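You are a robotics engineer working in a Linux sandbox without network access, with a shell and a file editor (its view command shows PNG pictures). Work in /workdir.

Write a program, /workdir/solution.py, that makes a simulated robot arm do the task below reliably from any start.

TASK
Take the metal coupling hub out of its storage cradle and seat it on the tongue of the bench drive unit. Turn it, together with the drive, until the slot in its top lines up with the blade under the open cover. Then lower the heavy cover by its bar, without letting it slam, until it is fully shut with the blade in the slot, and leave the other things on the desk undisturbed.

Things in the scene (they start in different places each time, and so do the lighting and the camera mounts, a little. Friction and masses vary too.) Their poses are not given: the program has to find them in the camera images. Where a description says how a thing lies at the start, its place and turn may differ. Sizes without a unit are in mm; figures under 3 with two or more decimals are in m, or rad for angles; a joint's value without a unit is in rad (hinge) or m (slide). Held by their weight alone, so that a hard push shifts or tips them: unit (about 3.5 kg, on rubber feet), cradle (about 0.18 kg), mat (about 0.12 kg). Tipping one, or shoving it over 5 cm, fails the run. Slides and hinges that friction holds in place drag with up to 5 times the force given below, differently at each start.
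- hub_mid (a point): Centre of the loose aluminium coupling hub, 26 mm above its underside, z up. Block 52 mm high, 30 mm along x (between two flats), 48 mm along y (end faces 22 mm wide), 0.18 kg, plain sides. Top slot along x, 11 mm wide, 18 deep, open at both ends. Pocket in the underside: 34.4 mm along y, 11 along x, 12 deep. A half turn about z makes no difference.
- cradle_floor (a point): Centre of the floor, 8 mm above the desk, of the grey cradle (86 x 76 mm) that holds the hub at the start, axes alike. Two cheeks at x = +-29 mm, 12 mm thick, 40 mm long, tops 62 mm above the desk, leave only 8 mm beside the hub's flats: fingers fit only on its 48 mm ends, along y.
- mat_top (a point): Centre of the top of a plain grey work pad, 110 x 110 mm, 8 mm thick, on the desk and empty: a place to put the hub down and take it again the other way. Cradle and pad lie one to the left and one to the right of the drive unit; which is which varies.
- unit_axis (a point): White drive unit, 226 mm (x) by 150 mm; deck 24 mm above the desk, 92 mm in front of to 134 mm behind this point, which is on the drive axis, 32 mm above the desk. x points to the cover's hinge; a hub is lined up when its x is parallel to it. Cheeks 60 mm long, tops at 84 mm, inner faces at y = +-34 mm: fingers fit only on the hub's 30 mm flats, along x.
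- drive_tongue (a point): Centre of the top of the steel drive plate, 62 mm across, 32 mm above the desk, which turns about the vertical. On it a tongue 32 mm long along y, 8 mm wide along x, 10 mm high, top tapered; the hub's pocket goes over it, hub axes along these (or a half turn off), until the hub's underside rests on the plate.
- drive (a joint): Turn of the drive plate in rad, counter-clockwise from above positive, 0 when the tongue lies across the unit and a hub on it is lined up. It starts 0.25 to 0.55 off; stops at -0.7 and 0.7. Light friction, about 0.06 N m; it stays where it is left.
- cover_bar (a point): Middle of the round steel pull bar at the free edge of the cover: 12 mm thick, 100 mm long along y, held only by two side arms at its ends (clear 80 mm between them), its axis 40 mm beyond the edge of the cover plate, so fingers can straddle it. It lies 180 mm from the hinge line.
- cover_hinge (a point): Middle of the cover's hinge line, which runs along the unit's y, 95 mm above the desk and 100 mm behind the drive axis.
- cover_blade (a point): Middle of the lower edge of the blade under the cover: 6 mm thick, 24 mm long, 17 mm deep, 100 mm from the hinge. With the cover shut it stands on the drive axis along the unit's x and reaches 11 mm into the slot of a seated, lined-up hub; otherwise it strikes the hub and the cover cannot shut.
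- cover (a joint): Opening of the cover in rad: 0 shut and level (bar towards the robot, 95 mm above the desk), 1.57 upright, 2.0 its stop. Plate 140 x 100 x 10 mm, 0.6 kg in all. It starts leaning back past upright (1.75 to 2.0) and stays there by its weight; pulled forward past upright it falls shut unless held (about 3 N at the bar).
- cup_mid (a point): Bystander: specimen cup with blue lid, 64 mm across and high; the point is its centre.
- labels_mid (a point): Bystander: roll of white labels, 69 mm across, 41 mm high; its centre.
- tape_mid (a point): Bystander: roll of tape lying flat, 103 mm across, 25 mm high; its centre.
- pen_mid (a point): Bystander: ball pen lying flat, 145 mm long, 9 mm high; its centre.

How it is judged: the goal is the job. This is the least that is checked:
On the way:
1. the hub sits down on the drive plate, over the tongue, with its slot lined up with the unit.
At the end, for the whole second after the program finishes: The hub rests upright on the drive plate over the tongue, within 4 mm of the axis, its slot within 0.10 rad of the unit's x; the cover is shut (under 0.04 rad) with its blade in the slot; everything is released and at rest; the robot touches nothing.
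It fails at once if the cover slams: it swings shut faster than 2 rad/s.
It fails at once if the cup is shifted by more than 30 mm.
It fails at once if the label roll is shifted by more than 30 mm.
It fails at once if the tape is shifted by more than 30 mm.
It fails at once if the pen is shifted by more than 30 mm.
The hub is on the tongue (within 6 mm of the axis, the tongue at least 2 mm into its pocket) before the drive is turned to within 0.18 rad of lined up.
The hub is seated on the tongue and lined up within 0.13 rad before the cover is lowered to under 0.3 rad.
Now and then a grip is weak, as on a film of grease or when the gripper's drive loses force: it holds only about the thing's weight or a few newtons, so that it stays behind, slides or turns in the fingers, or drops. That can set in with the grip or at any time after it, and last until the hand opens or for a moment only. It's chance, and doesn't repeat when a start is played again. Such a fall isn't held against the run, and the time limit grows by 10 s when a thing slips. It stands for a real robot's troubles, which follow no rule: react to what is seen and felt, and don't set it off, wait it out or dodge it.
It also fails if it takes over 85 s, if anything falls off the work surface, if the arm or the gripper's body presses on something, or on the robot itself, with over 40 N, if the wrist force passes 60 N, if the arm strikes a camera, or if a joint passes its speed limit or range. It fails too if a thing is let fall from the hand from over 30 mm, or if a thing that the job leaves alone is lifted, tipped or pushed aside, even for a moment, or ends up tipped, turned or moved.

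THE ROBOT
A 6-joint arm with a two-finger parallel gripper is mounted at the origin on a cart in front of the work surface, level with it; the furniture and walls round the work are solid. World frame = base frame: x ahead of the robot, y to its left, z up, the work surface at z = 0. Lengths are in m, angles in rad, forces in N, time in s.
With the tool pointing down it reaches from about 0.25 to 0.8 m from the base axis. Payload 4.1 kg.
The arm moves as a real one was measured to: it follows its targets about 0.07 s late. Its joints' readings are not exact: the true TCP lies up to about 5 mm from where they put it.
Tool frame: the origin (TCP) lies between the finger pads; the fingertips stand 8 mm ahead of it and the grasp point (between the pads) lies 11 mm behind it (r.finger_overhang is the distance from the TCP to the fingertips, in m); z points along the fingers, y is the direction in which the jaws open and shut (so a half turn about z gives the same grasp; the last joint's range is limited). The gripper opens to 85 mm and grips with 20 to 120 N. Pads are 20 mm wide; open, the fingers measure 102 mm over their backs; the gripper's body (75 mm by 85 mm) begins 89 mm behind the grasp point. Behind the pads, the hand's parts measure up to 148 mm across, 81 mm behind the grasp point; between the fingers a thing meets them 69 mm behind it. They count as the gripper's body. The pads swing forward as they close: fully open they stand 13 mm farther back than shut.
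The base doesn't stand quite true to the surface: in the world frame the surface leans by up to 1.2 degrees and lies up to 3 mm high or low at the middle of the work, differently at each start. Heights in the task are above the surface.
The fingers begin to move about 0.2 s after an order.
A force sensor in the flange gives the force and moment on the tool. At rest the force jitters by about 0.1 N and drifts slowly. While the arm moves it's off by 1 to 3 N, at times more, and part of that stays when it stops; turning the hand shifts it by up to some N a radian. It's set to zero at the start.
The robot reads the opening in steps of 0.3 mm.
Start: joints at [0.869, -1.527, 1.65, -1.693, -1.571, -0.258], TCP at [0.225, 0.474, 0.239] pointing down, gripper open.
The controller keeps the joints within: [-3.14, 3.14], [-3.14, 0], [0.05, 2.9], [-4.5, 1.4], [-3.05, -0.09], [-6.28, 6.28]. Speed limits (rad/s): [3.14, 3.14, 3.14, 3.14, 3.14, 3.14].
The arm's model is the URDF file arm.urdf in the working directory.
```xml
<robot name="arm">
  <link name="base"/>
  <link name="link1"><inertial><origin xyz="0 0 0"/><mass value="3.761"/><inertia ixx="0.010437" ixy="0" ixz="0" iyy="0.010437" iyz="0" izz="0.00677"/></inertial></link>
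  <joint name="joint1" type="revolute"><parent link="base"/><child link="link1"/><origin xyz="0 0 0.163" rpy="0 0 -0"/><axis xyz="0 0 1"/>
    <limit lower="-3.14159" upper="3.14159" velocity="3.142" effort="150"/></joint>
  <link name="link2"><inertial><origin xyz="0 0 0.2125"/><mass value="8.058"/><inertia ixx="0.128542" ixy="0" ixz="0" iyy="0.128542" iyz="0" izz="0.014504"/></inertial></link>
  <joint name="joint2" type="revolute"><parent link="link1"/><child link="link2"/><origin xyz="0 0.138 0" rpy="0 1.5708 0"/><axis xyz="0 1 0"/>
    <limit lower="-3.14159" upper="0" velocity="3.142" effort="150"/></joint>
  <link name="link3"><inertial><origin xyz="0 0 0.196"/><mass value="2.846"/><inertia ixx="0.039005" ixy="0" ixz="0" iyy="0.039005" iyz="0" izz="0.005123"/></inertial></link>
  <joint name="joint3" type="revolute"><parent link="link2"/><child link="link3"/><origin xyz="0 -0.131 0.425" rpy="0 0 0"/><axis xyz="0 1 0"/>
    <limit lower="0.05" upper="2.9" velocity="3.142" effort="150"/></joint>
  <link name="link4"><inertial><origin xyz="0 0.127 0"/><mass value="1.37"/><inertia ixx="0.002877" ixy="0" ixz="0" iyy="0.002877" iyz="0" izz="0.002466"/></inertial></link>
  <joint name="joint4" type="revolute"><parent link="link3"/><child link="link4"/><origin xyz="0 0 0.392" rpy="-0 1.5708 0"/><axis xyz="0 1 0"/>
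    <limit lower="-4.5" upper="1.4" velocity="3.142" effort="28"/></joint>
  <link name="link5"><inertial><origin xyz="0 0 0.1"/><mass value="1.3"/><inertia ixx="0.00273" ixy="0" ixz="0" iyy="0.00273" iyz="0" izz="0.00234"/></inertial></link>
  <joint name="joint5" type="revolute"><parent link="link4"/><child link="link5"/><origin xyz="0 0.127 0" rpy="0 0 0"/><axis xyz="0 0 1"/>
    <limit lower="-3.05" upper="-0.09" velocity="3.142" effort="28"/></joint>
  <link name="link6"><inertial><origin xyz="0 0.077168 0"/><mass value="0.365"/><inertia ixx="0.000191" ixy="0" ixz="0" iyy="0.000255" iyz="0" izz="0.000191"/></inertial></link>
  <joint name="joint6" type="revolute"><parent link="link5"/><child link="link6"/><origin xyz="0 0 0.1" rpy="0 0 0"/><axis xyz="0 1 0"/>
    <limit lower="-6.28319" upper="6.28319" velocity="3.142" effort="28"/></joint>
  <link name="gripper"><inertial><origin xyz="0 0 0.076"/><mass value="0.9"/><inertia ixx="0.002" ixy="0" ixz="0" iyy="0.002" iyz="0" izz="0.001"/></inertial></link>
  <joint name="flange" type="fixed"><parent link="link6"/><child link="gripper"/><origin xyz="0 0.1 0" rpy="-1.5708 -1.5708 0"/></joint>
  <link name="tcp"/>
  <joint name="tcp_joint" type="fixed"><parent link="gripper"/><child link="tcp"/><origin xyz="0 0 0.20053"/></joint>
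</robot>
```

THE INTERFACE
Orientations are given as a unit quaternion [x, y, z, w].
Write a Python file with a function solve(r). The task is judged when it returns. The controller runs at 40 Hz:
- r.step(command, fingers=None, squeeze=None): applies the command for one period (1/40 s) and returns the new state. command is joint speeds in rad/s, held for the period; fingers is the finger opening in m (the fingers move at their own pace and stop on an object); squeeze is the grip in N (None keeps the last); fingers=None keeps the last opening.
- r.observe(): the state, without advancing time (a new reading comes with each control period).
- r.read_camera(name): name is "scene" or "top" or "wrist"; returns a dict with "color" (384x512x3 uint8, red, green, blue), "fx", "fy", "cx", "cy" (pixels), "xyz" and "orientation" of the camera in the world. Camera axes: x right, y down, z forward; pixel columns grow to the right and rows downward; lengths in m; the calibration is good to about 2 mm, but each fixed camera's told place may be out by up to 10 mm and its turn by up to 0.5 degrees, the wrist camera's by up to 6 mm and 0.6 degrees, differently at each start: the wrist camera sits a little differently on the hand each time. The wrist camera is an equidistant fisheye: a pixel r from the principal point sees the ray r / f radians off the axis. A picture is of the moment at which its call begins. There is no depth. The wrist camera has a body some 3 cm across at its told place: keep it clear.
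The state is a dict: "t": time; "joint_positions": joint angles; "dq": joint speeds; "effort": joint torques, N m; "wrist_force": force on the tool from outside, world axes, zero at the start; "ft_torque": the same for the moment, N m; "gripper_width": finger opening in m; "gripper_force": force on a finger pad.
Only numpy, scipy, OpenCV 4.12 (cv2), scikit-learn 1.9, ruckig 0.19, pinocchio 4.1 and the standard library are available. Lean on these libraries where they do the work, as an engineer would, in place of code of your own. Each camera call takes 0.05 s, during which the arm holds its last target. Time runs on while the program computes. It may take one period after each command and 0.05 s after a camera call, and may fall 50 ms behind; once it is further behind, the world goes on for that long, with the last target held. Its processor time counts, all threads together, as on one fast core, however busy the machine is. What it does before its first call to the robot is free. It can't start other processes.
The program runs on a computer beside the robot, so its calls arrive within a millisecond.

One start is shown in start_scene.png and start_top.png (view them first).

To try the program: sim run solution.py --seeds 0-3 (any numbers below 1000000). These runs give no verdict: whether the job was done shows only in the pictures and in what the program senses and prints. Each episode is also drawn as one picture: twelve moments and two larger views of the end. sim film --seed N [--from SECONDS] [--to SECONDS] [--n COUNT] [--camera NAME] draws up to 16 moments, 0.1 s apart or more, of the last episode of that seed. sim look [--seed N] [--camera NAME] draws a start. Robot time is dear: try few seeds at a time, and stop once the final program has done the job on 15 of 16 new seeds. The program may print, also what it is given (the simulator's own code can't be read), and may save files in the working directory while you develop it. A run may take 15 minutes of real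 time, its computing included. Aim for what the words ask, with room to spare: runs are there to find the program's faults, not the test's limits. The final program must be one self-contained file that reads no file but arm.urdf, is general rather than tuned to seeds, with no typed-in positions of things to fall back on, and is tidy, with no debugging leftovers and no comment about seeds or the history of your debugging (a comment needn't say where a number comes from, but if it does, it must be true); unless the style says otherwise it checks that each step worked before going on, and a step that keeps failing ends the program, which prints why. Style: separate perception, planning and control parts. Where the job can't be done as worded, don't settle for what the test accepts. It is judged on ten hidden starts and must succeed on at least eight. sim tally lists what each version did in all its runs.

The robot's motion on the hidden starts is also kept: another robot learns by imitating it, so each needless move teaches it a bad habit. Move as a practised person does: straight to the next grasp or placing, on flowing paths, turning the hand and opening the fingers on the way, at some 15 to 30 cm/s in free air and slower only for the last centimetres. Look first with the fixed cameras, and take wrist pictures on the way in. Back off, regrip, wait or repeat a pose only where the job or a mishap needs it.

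View /workdir/start_scene.png

View /workdir/start_top.png

```bash
cd /workdir; ls -la; sim --help; sim run --help; sim look --help; sim film --help; nproc; python3 -V; cat arm.urdf | head -50
```

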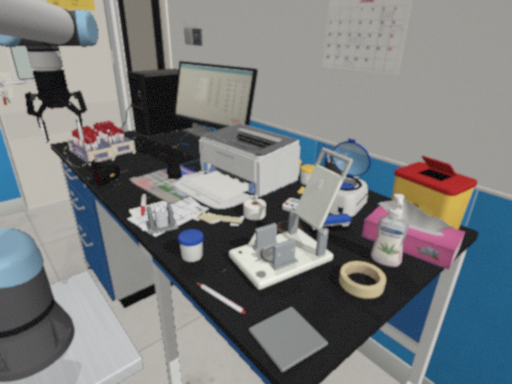

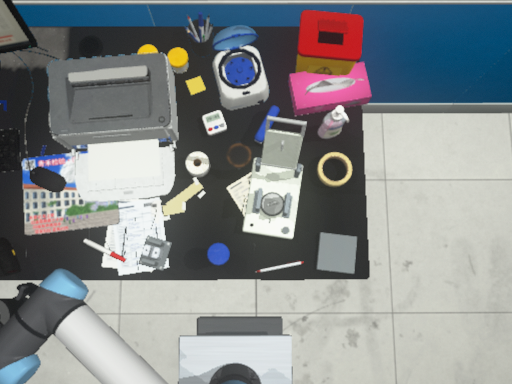

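```text
total 560
drwxr-xr-x  3 agent agent   4096 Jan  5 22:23 .
drwxr-xr-x 23 root  root    4096 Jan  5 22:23 ..
-rw-r--r--  1 agent agent   2854 Jan  1  1970 arm.urdf
drwxr-xr-x  2 agent agent   4096 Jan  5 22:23 pics
-rw-r--r--  1 agent agent 297435 Jan  1  1970 start_scene.png
-rw-r--r--  1 agent agent 254321 Jan  1  1970 start_top.png
usage: sim [-h] {run,look,film,tally} ...

positional arguments:
  {run,look,film,tally}

options:
  -h, --help            show this help message and exit
usage: sim run [-h] [--seeds SEEDS] [--film] program

positional arguments:
  program

options:
  -h, --help     show this help message and exit
  --seeds SEEDS
  --film
usage: sim look [-h] [--seed SEED] [--camera CAMERA]

options:
  -h, --help       show this help message and exit
  --seed SEED
  --camera CAMERA
usage: sim film [-h] [--seed SEED] [--from START] [--to STOP] [--n N]
                [--camera CAMERA]

options:
  -h, --help       show this help message and exit
  --seed SEED
  --from START
  --to STOP
  --n N
  --camera CAMERA
4
Python 3.13.15
<robot name="arm">
  <link name="base"/>
  <link name="link1"><inertial><origin xyz="0 0 0"/><mass value="3.761"/><inertia ixx="0.010437" ixy="0" ixz="0" iyy="0.010437" iyz="0" izz="0.00677"/></inertial></link>
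  <joint name="joint1" type="revolute"><parent link="base"/><child link="link1"/><origin xyz="0 0 0.163" rpy="0 0 -0"/><axis xyz="0 0 1"/>
    <limit lower="-3.14159" upper="3.14159" velocity="3.142" effort="150"/></joint>
  <link name="link2"><inertial><origin xyz="0 0 0.2125"/><mass value="8.058"/><inertia ixx="0.128542" ixy="0" ixz="0" iyy="0.128542" iyz="0" izz="0.014504"/></inertial></link>
  <joint name="joint2" type="revolute"><parent link="link1"/><child link="link2"/><origin xyz="0 0.138 0" rpy="0 1.5708 0"/><axis xyz="0 1 0"/>
    <limit lower="-3.14159" upper="0" velocity="3.142" effort="150"/></joint>
  <link name="link3"><inertial><origin xyz="0 0 0.196"/><mass value="2.846"/><inertia ixx="0.039005" ixy="0" ixz="0" iyy="0.039005" iyz="0" izz="0.005123"/></inertial></link>
  <joint name="joint3" type="revolute"><parent link="link2"/><child link="link3"/><origin xyz="0 -0.131 0.425" rpy="0 0 0"/><axis xyz="0 1 0"/>
    <limit lower="0.05" upper="2.9" velocity="3.142" effort="150"/></joint>
  <link name="link4"><inertial><origin xyz="0 0.127 0"/><mass value="1.37"/><inertia ixx="0.002877" ixy="0" ixz="0" iyy="0.002877" iyz="0" izz="0.002466"/></inertial></link>
  <joint name="joint4" type="revolute"><parent link="link3"/><child link="link4"/><origin xyz="0 0 0.392" rpy="-0 1.5708 0"/><axis xyz="0 1 0"/>
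    <limit lower="-4.5" upper="1.4" velocity="3.142" effort="28"/></joint>
  <link name="link5"><inertial><origin xyz="0 0 0.1"/><mass value="1.3"/><inertia ixx="0.00273" ixy="0" ixz="0" iyy="0.00273" iyz="0" izz="0.00234"/></inertial></link>
  <joint name="joint5" type="revolute"><parent link="link4"/><child link="link5"/><origin xyz="0 0.127 0" rpy="0 0 0"/><axis xyz="0 0 1"/>
    <limit lower="-3.05" upper="-0.09" velocity="3.142" effort="28"/></joint>
  <link name="link6"><inertial><origin xyz="0 0.077168 0"/><mass value="0.365"/><inertia ixx="0.000191" ixy="0" ixz="0" iyy="0.000255" iyz="0" izz="0.000191"/></inertial></link>
  <joint name="joint6" type="revolute"><parent link="link5"/><child link="link6"/><origin xyz="0 0 0.1" rpy="0 0 0"/><axis xyz="0 1 0"/>
    <limit lower="-6.28319" upper="6.28319" velocity="3.142" effort="28"/></joint>
  <link name="gripper"><inertial><origin xyz="0 0 0.076"/><mass value="0.9"/><inertia ixx="0.002" ixy="0" ixz="0" iyy="0.002" iyz="0" izz="0.001"/></inertial></link>
  <joint name="flange" type="fixed"><parent link="link6"/><child link="gripper"/><origin xyz="0 0.1 0" rpy="-1.5708 -1.5708 0"/></joint>
  <link name="tcp"/>
  <joint name="tcp_joint" type="fixed"><parent link="gripper"/><child link="tcp"/><origin xyz="0 0 0.20053"/></joint>
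</robot>
```

```bash
cd /workdir; ls pics; sim tally; for s in 1 2 3; do sim look --seed $s; done; sim look --seed 1 --camera wrist; ls pics; python3 -c "import matplotlib; print('mpl')"; python3 -c "import PIL; print('pil')"; pip list 2>/dev/null
```

```text
no runs yet
picture: /workdir/pics/look_1.png
picture: /workdir/pics/look_2.png
picture: /workdir/pics/look_3.png
picture: /workdir/pics/look_4.png
look_1.png
look_2.png
look_3.png
look_4.png
pil
Traceback (most recent call last):
  File "<string>", line 1, in <module>
    import matplotlib; print('mpl')
    ^^^^^^^^^^^^^^^^^
ModuleNotFoundError: No module named 'matplotlib'
```

View /workdir/pics/look_1.png

View /workdir/pics/look_2.png

View /workdir/pics/look_4.png

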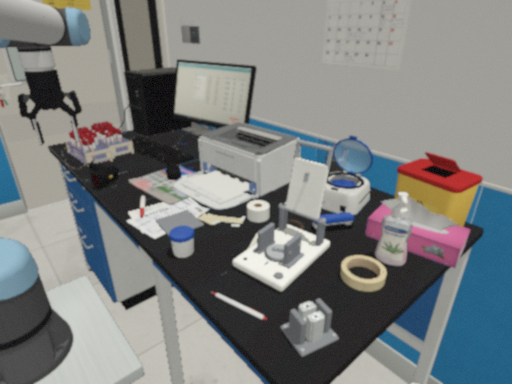

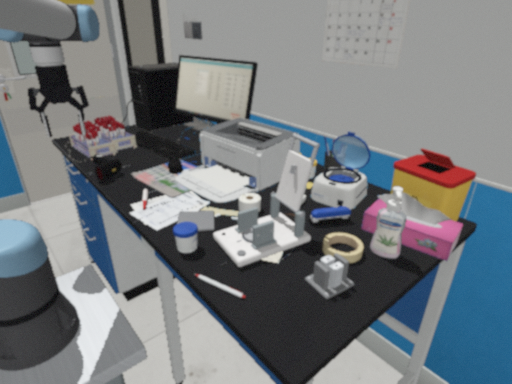

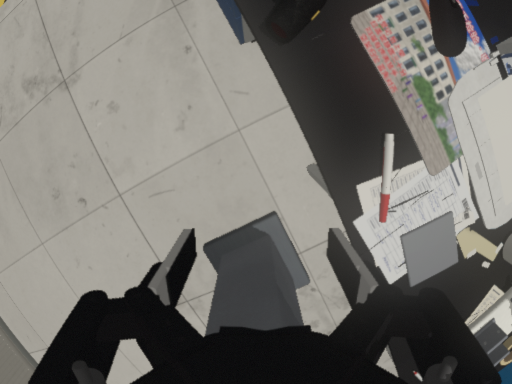

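```bash
cd /workdir; mkdir -p dev data; cat > dev/grab.py <<'E'
import pickle, time, os
def solve(r):
    d={n:r.read_camera(n) for n in ("scene","top","wrist")}
    d['top2']=r.read_camera('top')
    d['state']=r.observe()
    k=len([f for f in os.listdir('data') if f.startswith('start')])
    pickle.dump(d,open('data/start_%d_%d.pkl'%(time.time()*1000,os.getpid()),'wb'))
    for n in ("scene","top","wrist"):
        print(n,{k:v for k,v in d[n].items() if k!='color'})
    print(d['state'], r.finger_overhang, [a for a in dir(r) if not a.startswith('_')])
E
time sim run dev/grab.py --seeds 0-3; ls data pics
```

```text
seed 0: ran (1.5 s)
  peaks (forces smoothed over 0.04 s; joint_speed as a share of its limit): {'wrist_N': 0.03, 'joint_speed': 0.0}
  printed:
    scene {'fx': 341.54703457125083, 'fy': 341.54703457125083, 'cx': 253.11587578579997, 'cy': 188.86873618583823, 'xyz': array([ 0.02019774, -0.62735743,  0.53276319]), 'orientation': array([ 0.78772132, -0.30146215,  0.16954247, -0.50977548])}
    top {'fx': 498.2992392432589, 'fy': 498.2992392432589, 'cx': 250.1343588530787, 'cy': 198.90156866564175, 'xyz': array([ 0.29210497, -0.02148247,  1.47229941]), 'orientation': array([-0.7038676 ,  0.70462309, -0.06028049,  0.06665551])}
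    wrist {'fx': 297.3186396354542, 'fy': 297.3186396354542, 'cx': 258.01557389339024, 'cy': 193.2434177002838, 'xyz': array([0.25194658, 0.54505401, 0.41970459]), 'orientation': array([ 0.96769415, -0.21819003, -0.02738318,  0.12333414])}
    {'t': 0.2, 'joint_positions': array([ 0.868896, -1.527096,  1.649592, -1.6932  , -1.5708  , -0.258096]), 'dq': array([-4.83613234e-04, -6.73537217e-05, -7.36048082e-05,  6.45105742e-04,
           -7.21351421e-05,  4.01047182e-04]), 'effort': array([-4.55508108e-02, -2.51364768e+01, -2.29124388e+01, -2.48615680e+00,
           -2.81262155e-03, -2.38087764e-02]), 'wrist_force': array([-0.21737381, -0.03880614, -0.20392912]), 'ft_torque': array([-0.00134748,  0.00203007, -0.00324227]), 'gripper_force': 0.0, 'gripper_width': 0.08553999999999999} 0.008 ['MotionError', 'finger_overhang', 'observe', 'read_camera', 'step']
seed 1: ran (1.5 s)
  peaks (forces smoothed over 0.04 s; joint_speed as a share of its limit): {'wrist_N': 0.03, 'joint_speed': 0.0}
  printed:
    scene {'fx': 341.54703457125083, 'fy': 341.54703457125083, 'cx': 253.11587578579997, 'cy': 188.86873618583823, 'xyz': array([ 0.04684978, -0.60124724,  0.54376505]), 'orientation': array([ 0.79497856, -0.29677601,  0.17624281, -0.49887028])}
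    top {'fx': 498.2992392432589, 'fy': 498.2992392432589, 'cx': 250.1343588530787, 'cy': 198.90156866564175, 'xyz': array([ 0.31065934, -0.01267195,  1.46521873]), 'orientation': array([-0.69874993,  0.71196507, -0.05061441,  0.04787956])}
    wrist {'fx': 297.3186396354542, 'fy': 297.3186396354542, 'cx': 258.01557389339024, 'cy': 193.2434177002838, 'xyz': array([0.25194675, 0.54505389, 0.41970753]), 'orientation': array([ 0.96769414, -0.21819005, -0.02738316,  0.12333418])}
    {'t': 0.2, 'joint_positions': array([ 0.868896, -1.527096,  1.649604, -1.6932  , -1.5708  , -0.258096]), 'dq': array([-2.42911008e-04, -2.54005749e-04, -6.95863001e-04,  4.11077744e-05,
           -1.92486957e-04, -8.00095872e-05]), 'effort': array([-4.98448737e-01, -2.43075918e+01, -2.30099380e+01, -2.52675442e+00,
           -1.35603469e-02, -1.82710854e-03]), 'wrist_force': array([-0.08344312, -0.08104078, -0.15746824]), 'ft_torque': array([-0.00135499, -0.00080143,  0.00250194]), 'gripper_force': 0.0, 'gripper_width': 0.08553999999999999} 0.008 ['MotionError', 'finger_overhang', 'observe', 'read_camera', 'step']
seed 2: ran (1.5 s)
  peaks (forces smoothed over 0.04 s; joint_speed as a share of its limit): {'wrist_N': 0.02, 'joint_speed': 0.0}
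  printed:
    scene {'fx': 341.54703457125083, 'fy': 341.54703457125083, 'cx': 253.11587578579997, 'cy': 188.86873618583823, 'xyz': array([ 0.01217716, -0.6259015 ,  0.53055665]), 'orientation': array([ 0.79323035, -0.29061872,  0.18138511, -0.50341416])}
    top {'fx': 498.2992392432589, 'fy': 498.2992392432589, 'cx': 250.1343588530787, 'cy': 198.90156866564175, 'xyz': array([ 0.27094403, -0.04444829,  1.49352311]), 'orientation': array([-0.69294087,  0.71525414, -0.05667168,  0.07094219])}
    wrist {'fx': 297.3186396354542, 'fy': 297.3186396354542, 'cx': 258.01557389339024, 'cy': 193.2434177002838, 'xyz': array([0.25194256, 0.54505239, 0.41970928]), 'orientation': array([ 0.96769413, -0.21819008, -0.02738321,  0.1233342 ])}
    {'t': 0.2, 'joint_positions': array([ 0.868896, -1.527096,  1.649592, -1.6932  , -1.5708  , -0.258108]), 'dq': array([-0.00078437,  0.0005865 ,  0.00036962, -0.00038267,  0.00084248,
           -0.00029189]), 'effort': array([ 2.80846910e-02, -2.53015411e+01, -2.28997344e+01, -2.47555611e+00,
           -3.43825221e-02,  9.88948911e-03]), 'wrist_force': array([-0.12191839, -0.17129783, -0.2577872 ]), 'ft_torque': array([ 0.00296225,  0.00457875, -0.00713939]), 'gripper_force': 0.0, 'gripper_width': 0.08553999999999999} 0.008 ['MotionError', 'finger_overhang', 'observe', 'read_camera', 'step']
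seed 3: ran (1.5 s)
  peaks (forces smoothed over 0.04 s; joint_speed as a share of its limit): {'wrist_N': 0.02, 'joint_speed': 0.0}
  printed:
    scene {'fx': 341.54703457125083, 'fy': 341.54703457125083, 'cx': 253.11587578579997, 'cy': 188.86873618583823, 'xyz': array([ 0.01425301, -0.60898259,  0.53020996]), 'orientation': array([ 0.7982366 , -0.26548331,  0.19165044, -0.50557597])}
    top {'fx': 498.2992392432589, 'fy': 498.2992392432589, 'cx': 250.1343588530787, 'cy': 198.90156866564175, 'xyz': array([ 0.26148928, -0.03244429,  1.48205334]), 'orientation': array([-0.69960695,  0.7086648 , -0.06193775,  0.06714188])}
    wrist {'fx': 297.3186396354542, 'fy': 297.3186396354542, 'cx': 258.01557389339024, 'cy': 193.2434177002838, 'xyz': array([0.25194511, 0.54505337, 0.41970656]), 'orientation': array([ 0.96769413, -0.21819005, -0.02738325,  0.12333424])}
    {'t': 0.2, 'joint_positions': array([ 0.868908, -1.527096,  1.649592, -1.6932  , -1.5708  , -0.258096]), 'dq': array([ 4.13470052e-04, -2.28437687e-04, -1.33123234e-05,  3.66120303e-04,
           -2.75786033e-04, -6.00453037e-04]), 'effort': array([ 5.52015640e-01, -2.55396920e+01, -2.28480145e+01, -2.46466201e+00,
            1.91437055e-02,  3.60227392e-02]), 'wrist_force': array([ 0.00978347, -0.16183131,  0.04045739]), 'ft_torque': array([-0.00220825, -0.00204135, -0.0014222 ]), 'gripper_force': 0.0, 'gripper_width': 0.08553999999999999} 0.008 ['MotionError', 'finger_overhang', 'observe', 'read_camera', 'step']
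4 run
data:
start_1799187992050_990.pkl
start_1799187992183_989.pkl
start_1799187992232_988.pkl
start_1799187993464_986.pkl

pics:
look_1.png
look_2.png
look_3.png
look_4.png

real	0m6.568s
user	0m0.035s
sys	0m0.004s
```

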